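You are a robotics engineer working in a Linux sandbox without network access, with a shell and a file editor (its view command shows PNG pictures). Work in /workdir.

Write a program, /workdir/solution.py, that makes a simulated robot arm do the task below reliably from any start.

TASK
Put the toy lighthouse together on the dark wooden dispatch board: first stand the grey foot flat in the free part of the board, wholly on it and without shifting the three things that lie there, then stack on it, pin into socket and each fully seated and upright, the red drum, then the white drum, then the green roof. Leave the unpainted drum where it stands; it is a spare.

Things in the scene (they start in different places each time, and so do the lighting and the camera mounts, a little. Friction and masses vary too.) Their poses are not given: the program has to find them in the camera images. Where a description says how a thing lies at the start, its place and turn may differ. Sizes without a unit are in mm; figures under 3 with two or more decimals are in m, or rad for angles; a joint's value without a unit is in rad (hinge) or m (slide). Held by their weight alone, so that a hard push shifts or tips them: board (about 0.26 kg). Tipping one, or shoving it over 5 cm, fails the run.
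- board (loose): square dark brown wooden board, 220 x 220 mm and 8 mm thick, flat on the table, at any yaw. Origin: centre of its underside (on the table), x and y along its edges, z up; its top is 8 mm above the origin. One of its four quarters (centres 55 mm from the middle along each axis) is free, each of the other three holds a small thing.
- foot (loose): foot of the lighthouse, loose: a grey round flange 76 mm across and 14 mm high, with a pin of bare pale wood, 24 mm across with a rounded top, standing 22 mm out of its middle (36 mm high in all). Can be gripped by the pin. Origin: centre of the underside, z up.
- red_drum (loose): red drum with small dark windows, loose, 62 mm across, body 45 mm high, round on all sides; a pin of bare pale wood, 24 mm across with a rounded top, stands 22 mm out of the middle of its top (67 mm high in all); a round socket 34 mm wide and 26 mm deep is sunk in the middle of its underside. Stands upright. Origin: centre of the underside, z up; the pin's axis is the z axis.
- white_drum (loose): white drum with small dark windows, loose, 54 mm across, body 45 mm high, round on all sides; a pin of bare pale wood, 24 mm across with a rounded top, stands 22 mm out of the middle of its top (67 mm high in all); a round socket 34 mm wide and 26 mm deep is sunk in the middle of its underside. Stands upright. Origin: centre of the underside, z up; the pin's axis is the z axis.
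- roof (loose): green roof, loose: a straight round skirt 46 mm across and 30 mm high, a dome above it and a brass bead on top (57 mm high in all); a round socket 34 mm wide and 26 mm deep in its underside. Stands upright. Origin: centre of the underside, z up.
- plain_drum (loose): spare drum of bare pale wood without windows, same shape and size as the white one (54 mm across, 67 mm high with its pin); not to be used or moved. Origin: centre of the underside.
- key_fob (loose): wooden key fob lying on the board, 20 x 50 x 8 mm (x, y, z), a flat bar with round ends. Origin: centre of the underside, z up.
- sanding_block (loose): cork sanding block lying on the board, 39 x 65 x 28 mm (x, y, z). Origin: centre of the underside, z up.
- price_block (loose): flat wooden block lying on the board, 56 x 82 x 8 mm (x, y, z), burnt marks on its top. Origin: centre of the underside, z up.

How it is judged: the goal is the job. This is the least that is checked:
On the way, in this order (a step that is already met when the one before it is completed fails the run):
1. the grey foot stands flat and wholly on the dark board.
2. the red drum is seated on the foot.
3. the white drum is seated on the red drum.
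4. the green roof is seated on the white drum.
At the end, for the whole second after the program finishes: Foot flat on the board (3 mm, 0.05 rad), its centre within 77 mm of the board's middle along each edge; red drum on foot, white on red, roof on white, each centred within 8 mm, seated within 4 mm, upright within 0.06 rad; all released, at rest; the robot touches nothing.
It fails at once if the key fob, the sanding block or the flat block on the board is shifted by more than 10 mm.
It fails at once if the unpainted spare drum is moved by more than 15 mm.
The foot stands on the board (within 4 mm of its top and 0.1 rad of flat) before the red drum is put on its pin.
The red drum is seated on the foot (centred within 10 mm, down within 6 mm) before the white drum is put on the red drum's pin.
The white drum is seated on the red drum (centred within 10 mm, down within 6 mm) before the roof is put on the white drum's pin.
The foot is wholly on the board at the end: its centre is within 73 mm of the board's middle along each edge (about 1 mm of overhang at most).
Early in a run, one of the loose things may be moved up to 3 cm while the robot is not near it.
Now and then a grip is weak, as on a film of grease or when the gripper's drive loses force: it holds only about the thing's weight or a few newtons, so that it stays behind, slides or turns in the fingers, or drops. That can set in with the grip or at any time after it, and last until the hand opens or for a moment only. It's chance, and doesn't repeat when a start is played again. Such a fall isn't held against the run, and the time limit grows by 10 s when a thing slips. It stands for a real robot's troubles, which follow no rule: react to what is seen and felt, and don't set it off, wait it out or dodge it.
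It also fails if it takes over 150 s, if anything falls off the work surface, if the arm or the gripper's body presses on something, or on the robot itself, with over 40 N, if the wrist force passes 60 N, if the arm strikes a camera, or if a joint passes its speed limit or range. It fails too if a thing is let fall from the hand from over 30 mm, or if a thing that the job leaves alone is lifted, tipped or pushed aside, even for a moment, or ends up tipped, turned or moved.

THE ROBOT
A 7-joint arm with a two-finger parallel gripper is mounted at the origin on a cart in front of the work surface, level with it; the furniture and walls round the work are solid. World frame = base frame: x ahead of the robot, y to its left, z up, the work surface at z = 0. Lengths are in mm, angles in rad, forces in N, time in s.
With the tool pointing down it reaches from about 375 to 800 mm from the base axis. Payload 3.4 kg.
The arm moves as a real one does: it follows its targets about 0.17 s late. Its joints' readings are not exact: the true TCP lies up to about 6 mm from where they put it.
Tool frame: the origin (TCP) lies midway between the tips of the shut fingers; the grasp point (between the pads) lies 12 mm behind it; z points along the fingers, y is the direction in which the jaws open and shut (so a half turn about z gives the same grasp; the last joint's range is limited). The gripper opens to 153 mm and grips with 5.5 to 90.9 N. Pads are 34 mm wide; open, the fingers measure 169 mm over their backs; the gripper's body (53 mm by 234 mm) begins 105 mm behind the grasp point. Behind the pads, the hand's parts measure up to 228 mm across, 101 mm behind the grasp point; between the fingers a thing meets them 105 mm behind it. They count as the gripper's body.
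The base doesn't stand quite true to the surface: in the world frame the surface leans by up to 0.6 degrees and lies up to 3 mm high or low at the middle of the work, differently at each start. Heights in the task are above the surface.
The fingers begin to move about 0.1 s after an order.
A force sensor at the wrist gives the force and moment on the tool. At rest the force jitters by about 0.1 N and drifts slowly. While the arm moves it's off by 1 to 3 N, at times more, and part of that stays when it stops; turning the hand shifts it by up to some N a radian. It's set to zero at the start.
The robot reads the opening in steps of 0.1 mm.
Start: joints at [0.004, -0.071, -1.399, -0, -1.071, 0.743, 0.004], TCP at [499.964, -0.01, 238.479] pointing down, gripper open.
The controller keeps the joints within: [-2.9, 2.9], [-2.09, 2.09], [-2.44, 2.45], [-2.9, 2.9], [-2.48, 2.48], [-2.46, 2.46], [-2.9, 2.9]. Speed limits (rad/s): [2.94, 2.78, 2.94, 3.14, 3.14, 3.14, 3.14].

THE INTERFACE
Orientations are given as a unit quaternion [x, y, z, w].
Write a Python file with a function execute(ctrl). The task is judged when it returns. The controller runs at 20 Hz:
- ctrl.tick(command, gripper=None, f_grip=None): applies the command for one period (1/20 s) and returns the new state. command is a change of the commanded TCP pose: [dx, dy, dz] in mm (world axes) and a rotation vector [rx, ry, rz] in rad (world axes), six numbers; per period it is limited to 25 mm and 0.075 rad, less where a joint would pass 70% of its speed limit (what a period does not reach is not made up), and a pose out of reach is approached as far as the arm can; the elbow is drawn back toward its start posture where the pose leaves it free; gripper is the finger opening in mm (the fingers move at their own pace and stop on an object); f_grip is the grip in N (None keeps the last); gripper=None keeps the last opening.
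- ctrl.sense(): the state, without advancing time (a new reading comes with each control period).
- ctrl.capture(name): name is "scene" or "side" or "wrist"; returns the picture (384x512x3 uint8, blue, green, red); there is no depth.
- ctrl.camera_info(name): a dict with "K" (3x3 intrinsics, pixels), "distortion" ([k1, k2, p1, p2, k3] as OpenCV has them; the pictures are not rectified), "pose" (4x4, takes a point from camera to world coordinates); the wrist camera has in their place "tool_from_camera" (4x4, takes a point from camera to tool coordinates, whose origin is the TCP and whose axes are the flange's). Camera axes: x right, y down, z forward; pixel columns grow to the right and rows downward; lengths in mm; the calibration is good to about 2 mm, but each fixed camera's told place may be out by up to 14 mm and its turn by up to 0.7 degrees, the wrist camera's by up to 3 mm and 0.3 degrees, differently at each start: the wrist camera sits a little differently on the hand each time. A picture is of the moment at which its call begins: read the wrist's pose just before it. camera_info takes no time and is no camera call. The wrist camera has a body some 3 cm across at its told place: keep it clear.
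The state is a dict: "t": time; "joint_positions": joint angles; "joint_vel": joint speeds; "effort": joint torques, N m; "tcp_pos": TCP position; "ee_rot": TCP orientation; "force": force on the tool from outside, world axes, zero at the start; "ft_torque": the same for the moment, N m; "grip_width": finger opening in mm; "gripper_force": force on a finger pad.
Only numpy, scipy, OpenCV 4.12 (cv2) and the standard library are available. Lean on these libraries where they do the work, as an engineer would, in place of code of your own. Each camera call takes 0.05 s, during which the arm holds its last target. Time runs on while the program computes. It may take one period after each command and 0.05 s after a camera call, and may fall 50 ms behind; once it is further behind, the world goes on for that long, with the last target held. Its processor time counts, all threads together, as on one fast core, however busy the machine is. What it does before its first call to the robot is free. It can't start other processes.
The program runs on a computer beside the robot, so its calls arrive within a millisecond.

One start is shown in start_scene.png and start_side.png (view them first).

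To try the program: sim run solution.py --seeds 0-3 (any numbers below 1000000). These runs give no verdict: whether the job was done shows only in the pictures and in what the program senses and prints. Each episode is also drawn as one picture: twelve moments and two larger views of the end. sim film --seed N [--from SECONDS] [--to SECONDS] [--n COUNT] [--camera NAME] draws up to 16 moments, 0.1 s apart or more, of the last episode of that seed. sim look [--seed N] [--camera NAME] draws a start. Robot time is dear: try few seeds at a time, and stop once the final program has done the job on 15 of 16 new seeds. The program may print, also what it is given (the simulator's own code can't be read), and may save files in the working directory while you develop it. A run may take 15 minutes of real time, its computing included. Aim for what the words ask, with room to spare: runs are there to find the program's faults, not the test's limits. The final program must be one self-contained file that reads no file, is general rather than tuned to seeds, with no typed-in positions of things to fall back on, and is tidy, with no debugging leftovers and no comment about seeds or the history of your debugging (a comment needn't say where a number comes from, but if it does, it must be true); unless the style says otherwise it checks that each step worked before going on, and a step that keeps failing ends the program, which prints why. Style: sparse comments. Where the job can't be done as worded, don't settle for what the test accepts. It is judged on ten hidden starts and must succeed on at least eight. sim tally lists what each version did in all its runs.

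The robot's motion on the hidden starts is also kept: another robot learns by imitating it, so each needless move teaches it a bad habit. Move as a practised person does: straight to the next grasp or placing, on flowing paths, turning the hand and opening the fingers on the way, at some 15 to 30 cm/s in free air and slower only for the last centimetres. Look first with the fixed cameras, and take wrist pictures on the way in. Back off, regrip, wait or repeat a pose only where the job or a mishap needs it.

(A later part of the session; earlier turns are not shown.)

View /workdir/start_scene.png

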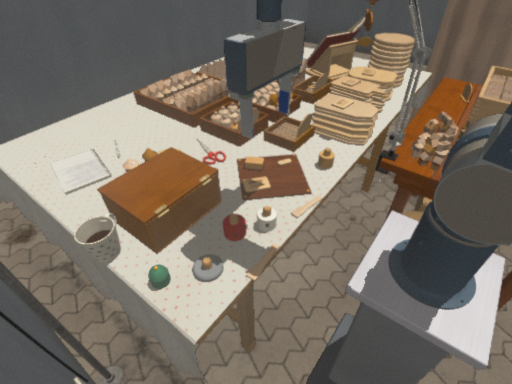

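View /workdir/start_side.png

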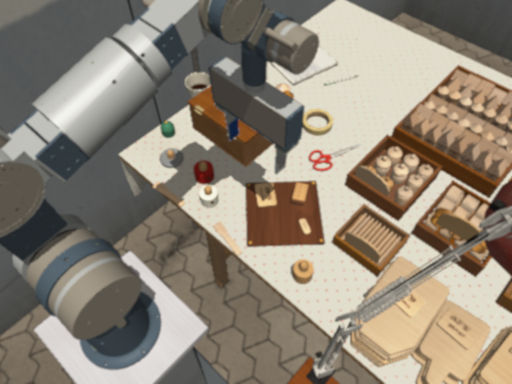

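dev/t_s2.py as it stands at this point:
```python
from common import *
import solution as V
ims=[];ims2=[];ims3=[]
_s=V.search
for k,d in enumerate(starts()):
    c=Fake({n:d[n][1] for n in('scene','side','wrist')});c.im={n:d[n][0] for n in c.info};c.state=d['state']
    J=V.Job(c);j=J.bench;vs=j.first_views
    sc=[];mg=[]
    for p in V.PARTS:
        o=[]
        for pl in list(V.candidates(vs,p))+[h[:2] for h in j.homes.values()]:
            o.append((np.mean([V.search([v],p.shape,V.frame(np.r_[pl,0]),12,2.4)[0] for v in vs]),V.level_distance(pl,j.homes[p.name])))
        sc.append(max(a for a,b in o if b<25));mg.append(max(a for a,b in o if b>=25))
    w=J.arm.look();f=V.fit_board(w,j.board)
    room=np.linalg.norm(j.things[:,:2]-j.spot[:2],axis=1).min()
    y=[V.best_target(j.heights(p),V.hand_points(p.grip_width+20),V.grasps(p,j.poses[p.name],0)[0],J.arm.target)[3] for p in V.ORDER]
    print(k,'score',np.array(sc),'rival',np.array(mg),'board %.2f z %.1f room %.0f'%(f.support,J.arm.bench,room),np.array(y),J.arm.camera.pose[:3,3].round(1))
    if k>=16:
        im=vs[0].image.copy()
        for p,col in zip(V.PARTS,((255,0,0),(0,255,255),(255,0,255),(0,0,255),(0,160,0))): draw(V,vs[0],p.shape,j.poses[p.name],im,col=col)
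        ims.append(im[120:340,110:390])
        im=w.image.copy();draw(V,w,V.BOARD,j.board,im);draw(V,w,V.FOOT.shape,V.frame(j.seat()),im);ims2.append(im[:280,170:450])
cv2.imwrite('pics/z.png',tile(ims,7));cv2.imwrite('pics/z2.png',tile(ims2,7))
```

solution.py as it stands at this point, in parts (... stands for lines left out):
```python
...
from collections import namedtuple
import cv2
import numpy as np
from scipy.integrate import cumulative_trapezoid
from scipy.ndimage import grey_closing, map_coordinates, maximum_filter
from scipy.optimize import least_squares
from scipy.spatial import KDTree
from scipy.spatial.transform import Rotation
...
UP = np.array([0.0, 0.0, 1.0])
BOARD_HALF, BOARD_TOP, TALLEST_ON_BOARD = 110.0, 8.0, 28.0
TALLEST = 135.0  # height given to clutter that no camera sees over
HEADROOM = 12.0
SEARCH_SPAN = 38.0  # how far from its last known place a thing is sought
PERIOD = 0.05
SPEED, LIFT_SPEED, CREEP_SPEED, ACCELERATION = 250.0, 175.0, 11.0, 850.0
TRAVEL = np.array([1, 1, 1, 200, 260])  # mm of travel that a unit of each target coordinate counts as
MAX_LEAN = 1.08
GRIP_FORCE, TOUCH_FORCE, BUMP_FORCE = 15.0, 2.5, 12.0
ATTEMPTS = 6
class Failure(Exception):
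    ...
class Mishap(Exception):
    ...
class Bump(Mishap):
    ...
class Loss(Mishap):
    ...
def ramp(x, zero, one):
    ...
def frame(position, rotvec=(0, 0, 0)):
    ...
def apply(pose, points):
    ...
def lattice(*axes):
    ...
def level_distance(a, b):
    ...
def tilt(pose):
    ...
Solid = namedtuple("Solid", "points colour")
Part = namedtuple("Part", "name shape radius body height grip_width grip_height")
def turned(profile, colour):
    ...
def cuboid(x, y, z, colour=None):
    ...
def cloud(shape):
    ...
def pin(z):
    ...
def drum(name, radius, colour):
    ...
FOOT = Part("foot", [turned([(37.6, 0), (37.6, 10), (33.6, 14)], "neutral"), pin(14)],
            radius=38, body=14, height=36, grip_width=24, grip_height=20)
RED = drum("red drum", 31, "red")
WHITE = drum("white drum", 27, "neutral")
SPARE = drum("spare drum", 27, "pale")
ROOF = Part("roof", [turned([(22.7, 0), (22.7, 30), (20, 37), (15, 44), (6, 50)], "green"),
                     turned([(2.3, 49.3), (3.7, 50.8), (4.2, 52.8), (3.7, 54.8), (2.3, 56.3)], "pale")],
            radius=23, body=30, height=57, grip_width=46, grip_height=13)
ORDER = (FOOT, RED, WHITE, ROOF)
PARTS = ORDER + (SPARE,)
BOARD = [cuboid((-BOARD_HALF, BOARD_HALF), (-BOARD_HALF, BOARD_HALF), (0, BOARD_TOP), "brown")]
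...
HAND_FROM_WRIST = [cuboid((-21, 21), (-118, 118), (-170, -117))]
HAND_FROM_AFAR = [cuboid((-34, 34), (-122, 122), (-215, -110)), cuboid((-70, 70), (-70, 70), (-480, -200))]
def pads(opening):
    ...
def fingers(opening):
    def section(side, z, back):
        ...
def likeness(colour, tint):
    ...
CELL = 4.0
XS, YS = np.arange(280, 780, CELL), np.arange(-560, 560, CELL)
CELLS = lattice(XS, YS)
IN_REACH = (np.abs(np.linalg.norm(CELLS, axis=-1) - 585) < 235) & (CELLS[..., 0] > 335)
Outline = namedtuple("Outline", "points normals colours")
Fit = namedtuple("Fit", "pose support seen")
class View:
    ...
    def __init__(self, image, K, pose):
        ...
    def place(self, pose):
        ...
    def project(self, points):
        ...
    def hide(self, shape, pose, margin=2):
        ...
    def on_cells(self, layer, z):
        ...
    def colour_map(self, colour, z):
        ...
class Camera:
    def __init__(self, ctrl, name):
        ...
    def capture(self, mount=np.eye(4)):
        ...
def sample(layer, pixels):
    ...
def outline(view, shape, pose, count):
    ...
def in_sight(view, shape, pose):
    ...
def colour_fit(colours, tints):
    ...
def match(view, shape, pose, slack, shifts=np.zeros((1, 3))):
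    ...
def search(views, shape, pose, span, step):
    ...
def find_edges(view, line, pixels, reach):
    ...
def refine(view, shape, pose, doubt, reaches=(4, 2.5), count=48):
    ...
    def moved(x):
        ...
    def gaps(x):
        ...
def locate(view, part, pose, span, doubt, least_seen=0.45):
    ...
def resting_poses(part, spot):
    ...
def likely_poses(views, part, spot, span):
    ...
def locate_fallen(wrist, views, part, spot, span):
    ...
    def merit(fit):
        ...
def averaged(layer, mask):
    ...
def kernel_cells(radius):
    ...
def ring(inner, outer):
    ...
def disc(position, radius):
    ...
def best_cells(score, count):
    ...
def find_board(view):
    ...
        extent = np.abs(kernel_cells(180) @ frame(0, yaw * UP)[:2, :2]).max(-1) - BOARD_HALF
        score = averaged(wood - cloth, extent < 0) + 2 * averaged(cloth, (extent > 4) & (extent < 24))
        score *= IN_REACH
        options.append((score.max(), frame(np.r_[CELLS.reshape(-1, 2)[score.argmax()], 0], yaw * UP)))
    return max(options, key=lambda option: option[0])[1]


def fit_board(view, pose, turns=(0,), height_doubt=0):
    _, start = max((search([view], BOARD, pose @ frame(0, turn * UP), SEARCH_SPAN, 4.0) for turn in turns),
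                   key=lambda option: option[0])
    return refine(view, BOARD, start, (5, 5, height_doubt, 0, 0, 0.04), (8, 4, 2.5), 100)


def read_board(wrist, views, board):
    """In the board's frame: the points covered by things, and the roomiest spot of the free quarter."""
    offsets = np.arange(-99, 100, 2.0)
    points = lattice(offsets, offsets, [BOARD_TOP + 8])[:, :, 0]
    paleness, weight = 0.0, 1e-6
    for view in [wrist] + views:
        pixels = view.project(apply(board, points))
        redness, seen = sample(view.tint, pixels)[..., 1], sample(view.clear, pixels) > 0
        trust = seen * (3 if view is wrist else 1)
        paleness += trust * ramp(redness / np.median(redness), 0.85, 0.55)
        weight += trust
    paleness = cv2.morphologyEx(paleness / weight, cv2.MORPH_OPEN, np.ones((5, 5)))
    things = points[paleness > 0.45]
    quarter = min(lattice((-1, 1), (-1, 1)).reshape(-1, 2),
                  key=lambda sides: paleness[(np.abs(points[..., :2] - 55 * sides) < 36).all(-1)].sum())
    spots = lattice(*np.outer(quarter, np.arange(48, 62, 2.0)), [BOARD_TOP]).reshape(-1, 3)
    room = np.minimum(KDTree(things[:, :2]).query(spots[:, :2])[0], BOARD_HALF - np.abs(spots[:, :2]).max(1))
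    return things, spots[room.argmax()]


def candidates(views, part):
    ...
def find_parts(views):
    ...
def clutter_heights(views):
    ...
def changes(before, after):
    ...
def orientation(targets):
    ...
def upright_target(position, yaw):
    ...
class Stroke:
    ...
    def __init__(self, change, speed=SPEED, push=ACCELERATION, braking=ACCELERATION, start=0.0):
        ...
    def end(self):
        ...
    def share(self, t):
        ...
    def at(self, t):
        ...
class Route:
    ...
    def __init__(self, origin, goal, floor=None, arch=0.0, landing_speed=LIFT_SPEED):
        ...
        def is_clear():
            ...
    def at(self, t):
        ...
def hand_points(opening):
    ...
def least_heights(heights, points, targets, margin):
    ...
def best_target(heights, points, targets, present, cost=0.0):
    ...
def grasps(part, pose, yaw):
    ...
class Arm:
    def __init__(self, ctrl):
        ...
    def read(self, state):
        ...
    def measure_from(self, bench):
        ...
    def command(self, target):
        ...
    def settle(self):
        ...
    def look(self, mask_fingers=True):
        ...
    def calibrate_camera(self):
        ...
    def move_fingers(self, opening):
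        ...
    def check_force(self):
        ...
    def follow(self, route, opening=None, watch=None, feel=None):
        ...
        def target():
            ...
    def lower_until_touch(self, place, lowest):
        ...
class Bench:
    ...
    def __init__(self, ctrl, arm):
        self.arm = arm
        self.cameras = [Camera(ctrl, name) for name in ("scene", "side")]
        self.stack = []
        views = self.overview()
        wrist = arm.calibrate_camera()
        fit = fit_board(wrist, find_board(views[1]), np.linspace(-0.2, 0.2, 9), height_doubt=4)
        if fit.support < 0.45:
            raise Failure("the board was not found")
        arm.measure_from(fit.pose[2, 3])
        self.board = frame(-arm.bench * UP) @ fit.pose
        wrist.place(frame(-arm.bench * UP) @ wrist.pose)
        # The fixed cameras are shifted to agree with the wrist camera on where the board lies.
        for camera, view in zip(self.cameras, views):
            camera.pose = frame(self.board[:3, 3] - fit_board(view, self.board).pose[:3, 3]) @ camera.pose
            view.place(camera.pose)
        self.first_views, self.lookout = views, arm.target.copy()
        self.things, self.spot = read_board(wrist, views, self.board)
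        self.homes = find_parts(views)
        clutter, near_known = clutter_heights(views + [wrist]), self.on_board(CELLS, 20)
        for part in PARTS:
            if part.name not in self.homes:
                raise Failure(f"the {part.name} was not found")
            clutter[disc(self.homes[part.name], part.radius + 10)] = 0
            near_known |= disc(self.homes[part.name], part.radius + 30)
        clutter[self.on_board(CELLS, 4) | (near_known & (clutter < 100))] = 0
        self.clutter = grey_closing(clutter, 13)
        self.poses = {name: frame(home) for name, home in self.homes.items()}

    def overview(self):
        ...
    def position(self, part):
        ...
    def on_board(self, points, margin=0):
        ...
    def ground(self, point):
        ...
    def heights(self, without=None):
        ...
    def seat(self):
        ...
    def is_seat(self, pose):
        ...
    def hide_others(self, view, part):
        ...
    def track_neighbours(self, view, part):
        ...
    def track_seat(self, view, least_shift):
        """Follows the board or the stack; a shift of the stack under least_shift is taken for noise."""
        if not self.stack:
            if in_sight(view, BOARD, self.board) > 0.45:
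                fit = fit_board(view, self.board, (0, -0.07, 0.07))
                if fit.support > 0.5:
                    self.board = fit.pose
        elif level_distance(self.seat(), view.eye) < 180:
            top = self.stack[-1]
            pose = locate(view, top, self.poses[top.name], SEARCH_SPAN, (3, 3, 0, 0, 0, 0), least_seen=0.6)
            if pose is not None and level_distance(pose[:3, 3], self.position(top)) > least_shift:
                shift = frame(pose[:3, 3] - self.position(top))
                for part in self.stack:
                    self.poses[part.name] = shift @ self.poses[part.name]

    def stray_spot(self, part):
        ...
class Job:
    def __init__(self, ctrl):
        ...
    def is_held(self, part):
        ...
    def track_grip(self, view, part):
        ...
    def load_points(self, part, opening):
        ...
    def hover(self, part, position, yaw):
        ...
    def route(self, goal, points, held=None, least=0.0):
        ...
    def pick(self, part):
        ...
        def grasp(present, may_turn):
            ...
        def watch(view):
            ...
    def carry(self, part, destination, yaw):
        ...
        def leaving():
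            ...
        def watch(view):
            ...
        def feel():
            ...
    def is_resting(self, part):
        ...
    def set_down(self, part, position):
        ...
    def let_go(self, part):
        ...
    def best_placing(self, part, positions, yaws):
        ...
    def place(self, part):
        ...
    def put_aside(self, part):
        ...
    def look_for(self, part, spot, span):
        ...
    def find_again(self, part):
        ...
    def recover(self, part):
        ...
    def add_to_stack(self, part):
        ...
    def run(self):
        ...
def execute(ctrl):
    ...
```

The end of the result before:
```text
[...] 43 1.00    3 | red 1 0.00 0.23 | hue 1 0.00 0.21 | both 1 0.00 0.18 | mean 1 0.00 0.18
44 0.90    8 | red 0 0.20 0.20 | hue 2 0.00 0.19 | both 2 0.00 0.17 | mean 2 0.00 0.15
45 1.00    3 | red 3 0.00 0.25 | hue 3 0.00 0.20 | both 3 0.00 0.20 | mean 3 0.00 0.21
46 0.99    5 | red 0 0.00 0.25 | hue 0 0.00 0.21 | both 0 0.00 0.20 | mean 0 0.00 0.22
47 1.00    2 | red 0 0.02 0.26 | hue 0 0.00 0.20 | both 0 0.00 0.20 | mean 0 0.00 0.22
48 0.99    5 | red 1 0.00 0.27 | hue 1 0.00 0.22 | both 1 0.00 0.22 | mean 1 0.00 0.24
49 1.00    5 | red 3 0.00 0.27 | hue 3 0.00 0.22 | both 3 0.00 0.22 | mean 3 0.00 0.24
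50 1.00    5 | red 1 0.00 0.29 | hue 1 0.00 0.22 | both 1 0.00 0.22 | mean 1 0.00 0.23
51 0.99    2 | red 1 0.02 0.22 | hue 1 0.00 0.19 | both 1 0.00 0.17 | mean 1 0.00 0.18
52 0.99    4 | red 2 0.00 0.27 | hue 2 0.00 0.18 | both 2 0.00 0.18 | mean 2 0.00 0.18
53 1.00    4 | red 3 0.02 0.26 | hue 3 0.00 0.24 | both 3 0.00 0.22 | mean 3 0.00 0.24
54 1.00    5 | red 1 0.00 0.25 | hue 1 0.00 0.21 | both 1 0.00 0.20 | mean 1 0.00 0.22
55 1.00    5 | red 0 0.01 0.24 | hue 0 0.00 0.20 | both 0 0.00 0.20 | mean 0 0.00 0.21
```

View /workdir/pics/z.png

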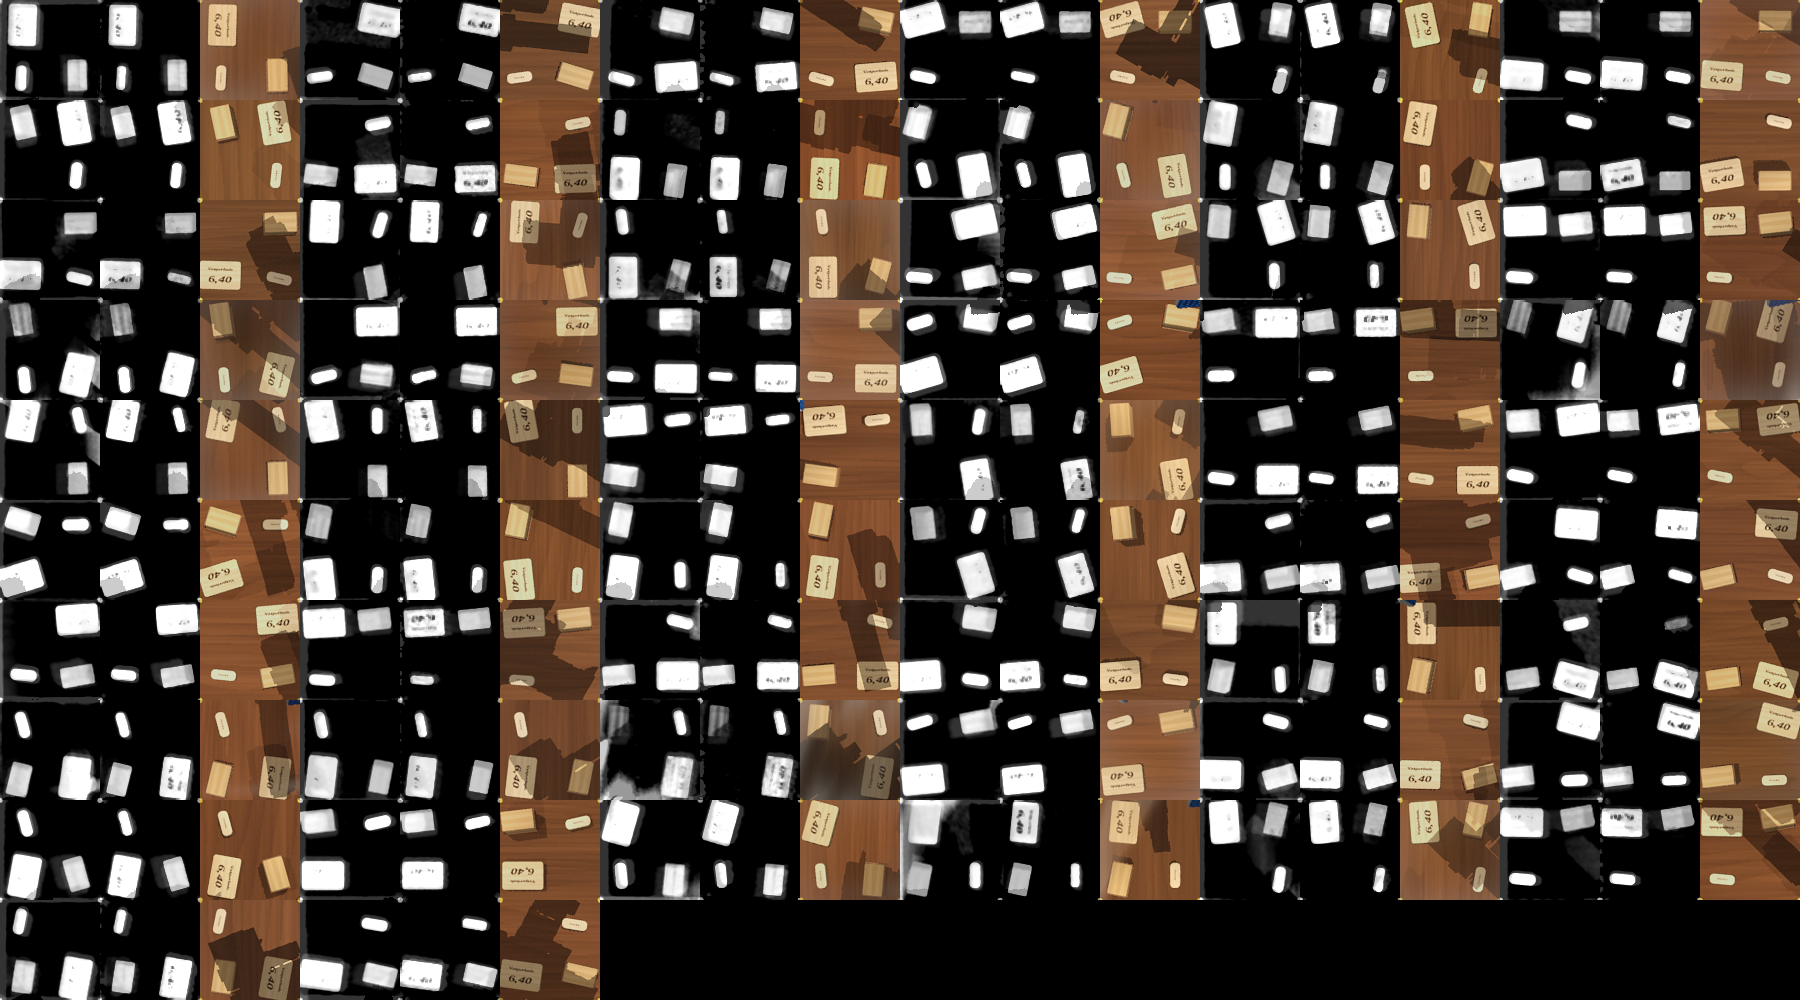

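```bash
cd /workdir; python3 - <<'E'
s=open('solution.py').read()
def rep(a,b):
    global s
    assert s.count(a)==1,a
    s=s.replace(a,b)
rep('''        redness, seen = sample(view.tint, pixels)[..., 1], sample(view.clear, pixels) > 0
        trust = seen * (3 if view is wrist else 1)
        paleness += trust * ramp(redness / np.median(redness), 0.85, 0.55)
''','''        tint = cv2.blur(sample(view.tint, pixels), (3, 3))
        # The things are yellower than the board, in shadow and in glare alike.
        hue = np.arctan2(tint[..., 2], tint[..., 1])
        trust = sample(view.clear, pixels) * (2.0 if view is wrist else 1.0)
        paleness += trust * ramp(hue - np.median(hue), 0.06, 0.2)
''')
rep("things = points[paleness > 0.45]","things = points[paleness > 0.4]")
rep('''def fit_board(view, pose, turns=(0,), height_doubt=0):
    _, start = max((search([view], BOARD, pose @ frame(0, turn * UP), SEARCH_SPAN, 4.0) for turn in turns),
''','''def fit_board(view, pose, span, turns=(0,), height_doubt=0):
    _, start = max((search([view], BOARD, pose @ frame(0, turn * UP), span, 5.0) for turn in turns),
''')
rep("find_board(views[1]), np.linspace(-0.2, 0.2, 9)","find_board(views[1]), 60, np.linspace(-0.15, 0.15, 7)")
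rep("fit_board(view, self.board).pose[:3, 3]","fit_board(view, self.board, 55).pose[:3, 3]")
rep("fit_board(view, self.board, (0, -0.07, 0.07))","fit_board(view, self.board, SEARCH_SPAN, (0, -0.07, 0.07))")
open('solution.py','w').write(s)
E
sed -i 's/V.fit_board(w,j.board)/V.fit_board(w,j.board,10)/' dev/t_s2.py; python3 dev/t_s2.py | cut -c1-140
```

View /workdir/pics/z.png

View /workdir/pics/z2.png

```text
0 score [0.89 0.99 0.71 0.99 0.9 ] rival [0.55 0.34 0.58 0.22 0.54] board 1.00 z -5.3 room 65 [ 0.   0.   0.  -0.1] [ -69.     3.8 -207.9]
1 score [0.46 0.52 0.5  0.63 0.65] rival [0.54 0.26 0.48 0.21 0.52] board 0.99 z -3.3 room 67 [-0.8  0.  -0.1  0.1] [ -69.5    6.5 -207.6]
2 score [0.82 0.9  0.7  0.99 0.89] rival [0.49 0.34 0.54 0.16 0.47] board 1.00 z -6.7 room 66 [ 0.   0.   0.  -0.1] [ -69.9    6.2 -208.7]
3 score [0.86 0.93 0.75 0.98 0.87] rival [0.5  0.32 0.56 0.16 0.58] board 1.00 z -8.3 room 77 [0. 0. 0. 0.] [ -67.8    5.8 -207. ]
4 score [0.86 0.95 0.77 0.99 0.93] rival [0.53 0.32 0.6  0.14 0.54] board 1.00 z -7.7 room 57 [0. 0. 0. 0.] [ -65.6    6.4 -209.4]
5 score [0.76 0.87 0.76 0.94 0.9 ] rival [0.49 0.33 0.55 0.17 0.52] board 0.99 z -2.6 room 66 [-0.2  0.  -0.1  0. ] [ -67.     5.9 -210.6]
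6 score [0.85 0.95 0.71 0.99 0.88] rival [0.47 0.31 0.53 0.21 0.55] board 1.00 z -3.8 room 66 [0. 0. 0. 0.] [ -67.9    6.6 -206.1]
7 score [0.84 0.85 0.83 0.91 0.75] rival [0.54 0.36 0.54 0.2  0.45] board 0.99 z -5.1 room 66 [ 0.   0.2  0.2 -0.1] [ -68.     5.2 -207.7]
8 score [0.8  0.78 0.73 0.81 0.88] rival [0.49 0.32 0.52 0.18 0.48] board 1.00 z -6.0 room 77 [0. 0. 0. 0.] [ -68.5    4.8 -207.6]
9 score [0.82 0.71 0.68 0.94 0.9 ] rival [0.55 0.34 0.57 0.17 0.56] board 0.99 z -5.4 room 58 [0. 0. 0. 0.] [ -67.3    6.9 -207.4]
10 score [0.71 0.89 0.7  0.97 0.84] rival [0.5  0.35 0.44 0.12 0.47] board 0.99 z -4.7 room 71 [ 0.   0.   0.  -0.1] [ -69.5    3.8 -209.9]
11 score [0.81 0.83 0.63 0.8  0.82] rival [0.45 0.29 0.52 0.16 0.52] board 0.99 z -6.4 room 67 [ 0.  -0.7  0.   0. ] [ -70.     6.8 -209.3]
12 score [0.82 0.84 0.78 0.98 0.91] rival [0.54 0.34 0.6  0.22 0.57] board 1.00 z -3.8 room 66 [0. 0. 0. 0.] [ -67.     5.4 -206.3]
13 score [0.85 0.98 0.79 0.99 0.93] rival [0.5  0.37 0.54 0.22 0.55] board 0.98 z -5.7 room 63 [ 0.   0.  -0.1 -0.2] [ -67.8    7.4 -206.9]
14 score [0.81 0.9  0.74 0.88 0.73] rival [0.49 0.35 0.49 0.21 0.5 ] board 1.00 z -4.6 room 67 [0. 0. 0. 0.] [ -69.     6.4 -207.8]
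15 score [0.85 0.94 0.74 0.99 0.92] rival [0.51 0.33 0.59 0.13 0.54] board 1.00 z -9.2 room 58 [0. 0. 0. 0.] [ -67.4    2.9 -206.3]
16 score [0.78 0.84 0.67 0.92 0.85] rival [0.53 0.31 0.55 0.14 0.53] board 0.99 z -8.0 room 66 [-0.9  0.   0.1  0.4] [ -66.4    5.5 -210.9]
17 score [0.83 0.95 0.79 0.98 0.9 ] rival [0.56 0.36 0.52 0.21 0.59] board 1.00 z -6.1 room 77 [0. 0. 0. 0.] [ -69.2    6.2 -207.6]
18 score [0.84 0.95 0.77 0.99 0.94] rival [0.55 0.35 0.56 0.14 0.64] board 1.00 z -7.3 room 57 [0. 0. 0. 0.] [ -69.     7.  -208.4]
19 score [0.85 0.92 0.77 0.98 0.92] rival [0.55 0.32 0.58 0.23 0.55] board 1.00 z -5.7 room 61 [0. 0. 0. 0.] [ -69.6    5.4 -207.9]
20 score [0.85 0.99 0.74 0.99 0.89] rival [0.53 0.31 0.5  0.21 0.56] board 0.99 z -6.5 room 65 [0. 0. 0. 0.] [ -69.2    5.1 -207.7]
21 score [0.83 0.86 0.74 0.98 0.91] rival [0.53 0.34 0.55 0.22 0.56] board 1.00 z -5.4 room 61 [0. 0. 0. 0.] [ -67.3    6.4 -209.4]
22 score [0.83 0.78 0.73 0.9  0.9 ] rival [0.55 0.31 0.6  0.21 0.58] board 1.00 z -2.5 room 75 [0.6 0.  0.  0. ] [ -67.1    8.5 -208. ]
23 score [0.77 0.92 0.65 0.71 0.84] rival [0.5  0.3  0.45 0.16 0.52] board 0.99 z -6.1 room 79 [0. 0. 0. 0.] [ -67.6    5.9 -207.2]
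24 score [0.83 0.98 0.75 0.99 0.93] rival [0.5  0.34 0.53 0.17 0.57] board 1.00 z -3.3 room 63 [0. 0. 0. 0.] [ -69.7    5.3 -209.9]
25 score [0.76 0.94 0.75 0.99 0.89] rival [0.54 0.33 0.56 0.18 0.64] board 1.00 z -1.2 room 65 [0.  0.  0.  0.1] [ -66.9    8.5 -207.8]
26 score [0.82 0.93 0.67 0.99 0.84] rival [0.44 0.32 0.54 0.16 0.56] board 1.00 z -4.7 room 73 [ 0.  -0.3  0.   0. ] [ -69.4    5.7 -206.9]
27 score [0.86 1.   0.68 1.   0.86] rival [0.54 0.31 0.57 0.17 0.52] board 0.99 z -1.5 room 71 [0. 0. 0. 0.] [ -68.6    6.4 -208.2]
28 score [0.86 0.9  0.64 0.91 0.84] rival [0.54 0.31 0.56 0.21 0.54] board 0.98 z -6.7 room 68 [0. 0. 0. 0.] [ -67.3    7.6 -207.8]
29 score [0.86 0.94 0.81 0.99 0.92] rival [0.52 0.35 0.56 0.2  0.59] board 0.99 z -3.2 room 78 [ 0.   0.   0.  -0.1] [ -65.1    6.2 -208. ]
30 score [0.81 0.98 0.81 0.98 0.96] rival [0.53 0.38 0.53 0.21 0.55] board 1.00 z -6.2 room 62 [0. 0. 0. 0.] [ -68.5    5.8 -210. ]
31 score [0.83 0.82 0.77 0.93 0.91] rival [0.54 0.33 0.59 0.21 0.54] board 1.00 z -6.6 room 81 [0. 0. 0. 0.] [ -66.2    5.5 -211.3]
32 score [0.83 0.93 0.79 0.99 0.92] rival [0.56 0.35 0.53 0.21 0.56] board 1.00 z -2.9 room 66 [0. 0. 0. 0.] [ -65.1    4.1 -208.7]
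33 score [0.81 0.91 0.61 0.97 0.84] rival [0.43 0.28 0.54 0.18 0.44] board 1.00 z -4.5 room 61 [ 0.  -0.1  0.   0. ] [ -66.5    5.9 -210.9]
34 score [0.82 0.91 0.75 0.95 0.9 ] rival [0.59 0.32 0.59 0.21 0.52] board 1.00 z -6.1 room 66 [0. 0. 0. 0.] [ -67.4    4.7 -209.2]
35 score [0.9  0.91 0.74 0.99 0.94] rival [0.52 0.34 0.61 0.22 0.61] board 1.00 z -6.8 room 61 [ 0.  -0.2  0.   0. ] [ -70.9    6.4 -207. ]
36 score [0.87 0.92 0.76 0.98 0.93] rival [0.53 0.31 0.56 0.21 0.64] board 1.00 z -7.7 room 61 [0. 0. 0. 0.] [ -67.1    4.2 -209.1]
37 score [0.85 0.97 0.64 0.99 0.79] rival [0.49 0.3  0.49 0.21 0.55] board 1.00 z -5.8 room 81 [0. 0. 0. 0.] [ -66.     7.6 -207.3]
38 score [0.85 0.8  0.75 0.98 0.89] rival [0.5  0.31 0.55 0.22 0.56] board 1.00 z -5.2 room 66 [0.  0.  0.1 0. ] [ -68.6    6.1 -210.1]
39 score [0.83 0.96 0.7  0.99 0.91] rival [0.47 0.34 0.51 0.13 0.55] board 1.00 z -3.2 room 66 [0. 0. 0. 0.] [ -67.9    5.3 -207.2]
40 score [0.83 0.76 0.73 0.99 0.94] rival [0.5  0.33 0.52 0.22 0.59] board 1.00 z -7.1 room 77 [ 0.  -0.8  0.  -0.1] [ -69.3    6.1 -209.6]
41 score [0.82 0.81 0.79 0.91 0.86] rival [0.54 0.31 0.59 0.21 0.49] board 1.00 z -6.7 room 66 [0.  0.1 0.2 0. ] [ -67.6    6.7 -207.9]
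42 score [0.82 0.98 0.71 0.98 0.9 ] rival [0.53 0.3  0.56 0.18 0.54] board 1.00 z -3.8 room 63 [ 0.   0.  -0.1  0. ] [ -68.2    4.9 -208.7]
43 score [0.82 0.95 0.69 0.98 0.88] rival [0.45 0.27 0.52 0.18 0.54] board 1.00 z -7.8 room 69 [0.  0.  0.1 0. ] [ -68.5    4.7 -209.7]
44 score [0.84 0.95 0.72 0.96 0.9 ] rival [0.5  0.33 0.55 0.21 0.55] board 0.90 z -6.9 room 73 [ 0.   0.  -0.5  0. ] [ -65.7    7.2 -208.2]
45 score [0.85 0.88 0.64 0.93 0.86] rival [0.53 0.27 0.48 0.16 0.61] board 1.00 z -3.5 room 60 [ 0.   0.  -0.3  0. ] [ -68.6    4.4 -209.3]
46 score [0.72 0.84 0.63 0.91 0.86] rival [0.54 0.3  0.58 0.18 0.54] board 0.99 z -3.2 room 66 [0.  0.6 0.  0. ] [ -69.     8.5 -209. ]
47 score [0.82 0.91 0.73 0.98 0.93] rival [0.54 0.36 0.55 0.21 0.52] board 1.00 z -5.9 room 63 [0. 0. 0. 0.] [ -66.     4.6 -209.1]
48 score [0.82 1.   0.72 0.99 0.86] rival [0.51 0.36 0.52 0.22 0.55] board 0.99 z -2.1 room 63 [0.  0.2 0.  0. ] [ -67.6    6.8 -207.4]
49 score [0.81 1.   0.69 0.99 0.89] rival [0.54 0.36 0.48 0.19 0.61] board 1.00 z -4.4 room 61 [0. 0. 0. 0.] [ -65.5    5.6 -207.1]
50 score [0.84 0.9  0.77 0.99 0.85] rival [0.52 0.37 0.57 0.13 0.59] board 1.00 z -8.8 room 75 [0. 0. 0. 0.] [ -66.2    3.6 -209.4]
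51 score [0.85 0.89 0.65 0.93 0.88] rival [0.49 0.33 0.54 0.17 0.57] board 0.99 z -4.9 room 67 [0. 0. 0. 0.] [ -68.4    4.8 -211.1]
52 score [0.82 0.95 0.79 0.99 0.93] rival [0.49 0.34 0.54 0.22 0.56] board 0.99 z -7.0 room 61 [0. 0. 0. 0.] [ -66.7    3.2 -209.6]
53 score [0.81 0.76 0.7  0.82 0.87] rival [0.51 0.33 0.57 0.16 0.53] board 1.00 z -5.4 room 75 [0. 0. 0. 0.] [ -64.9    6.7 -208.5]
54 score [0.85 0.98 0.77 0.99 0.9 ] rival [0.53 0.36 0.5  0.17 0.55] board 1.00 z -8.1 room 63 [ 0.   0.   0.  -0.1] [ -66.5    1.9 -208. ]
55 score [0.89 0.9  0.74 0.96 0.92] rival [0.51 0.31 0.55 0.22 0.55] board 1.00 z -4.2 room 66 [0. 0. 0. 0.] [ -69.3    5.2 -207.3]
```

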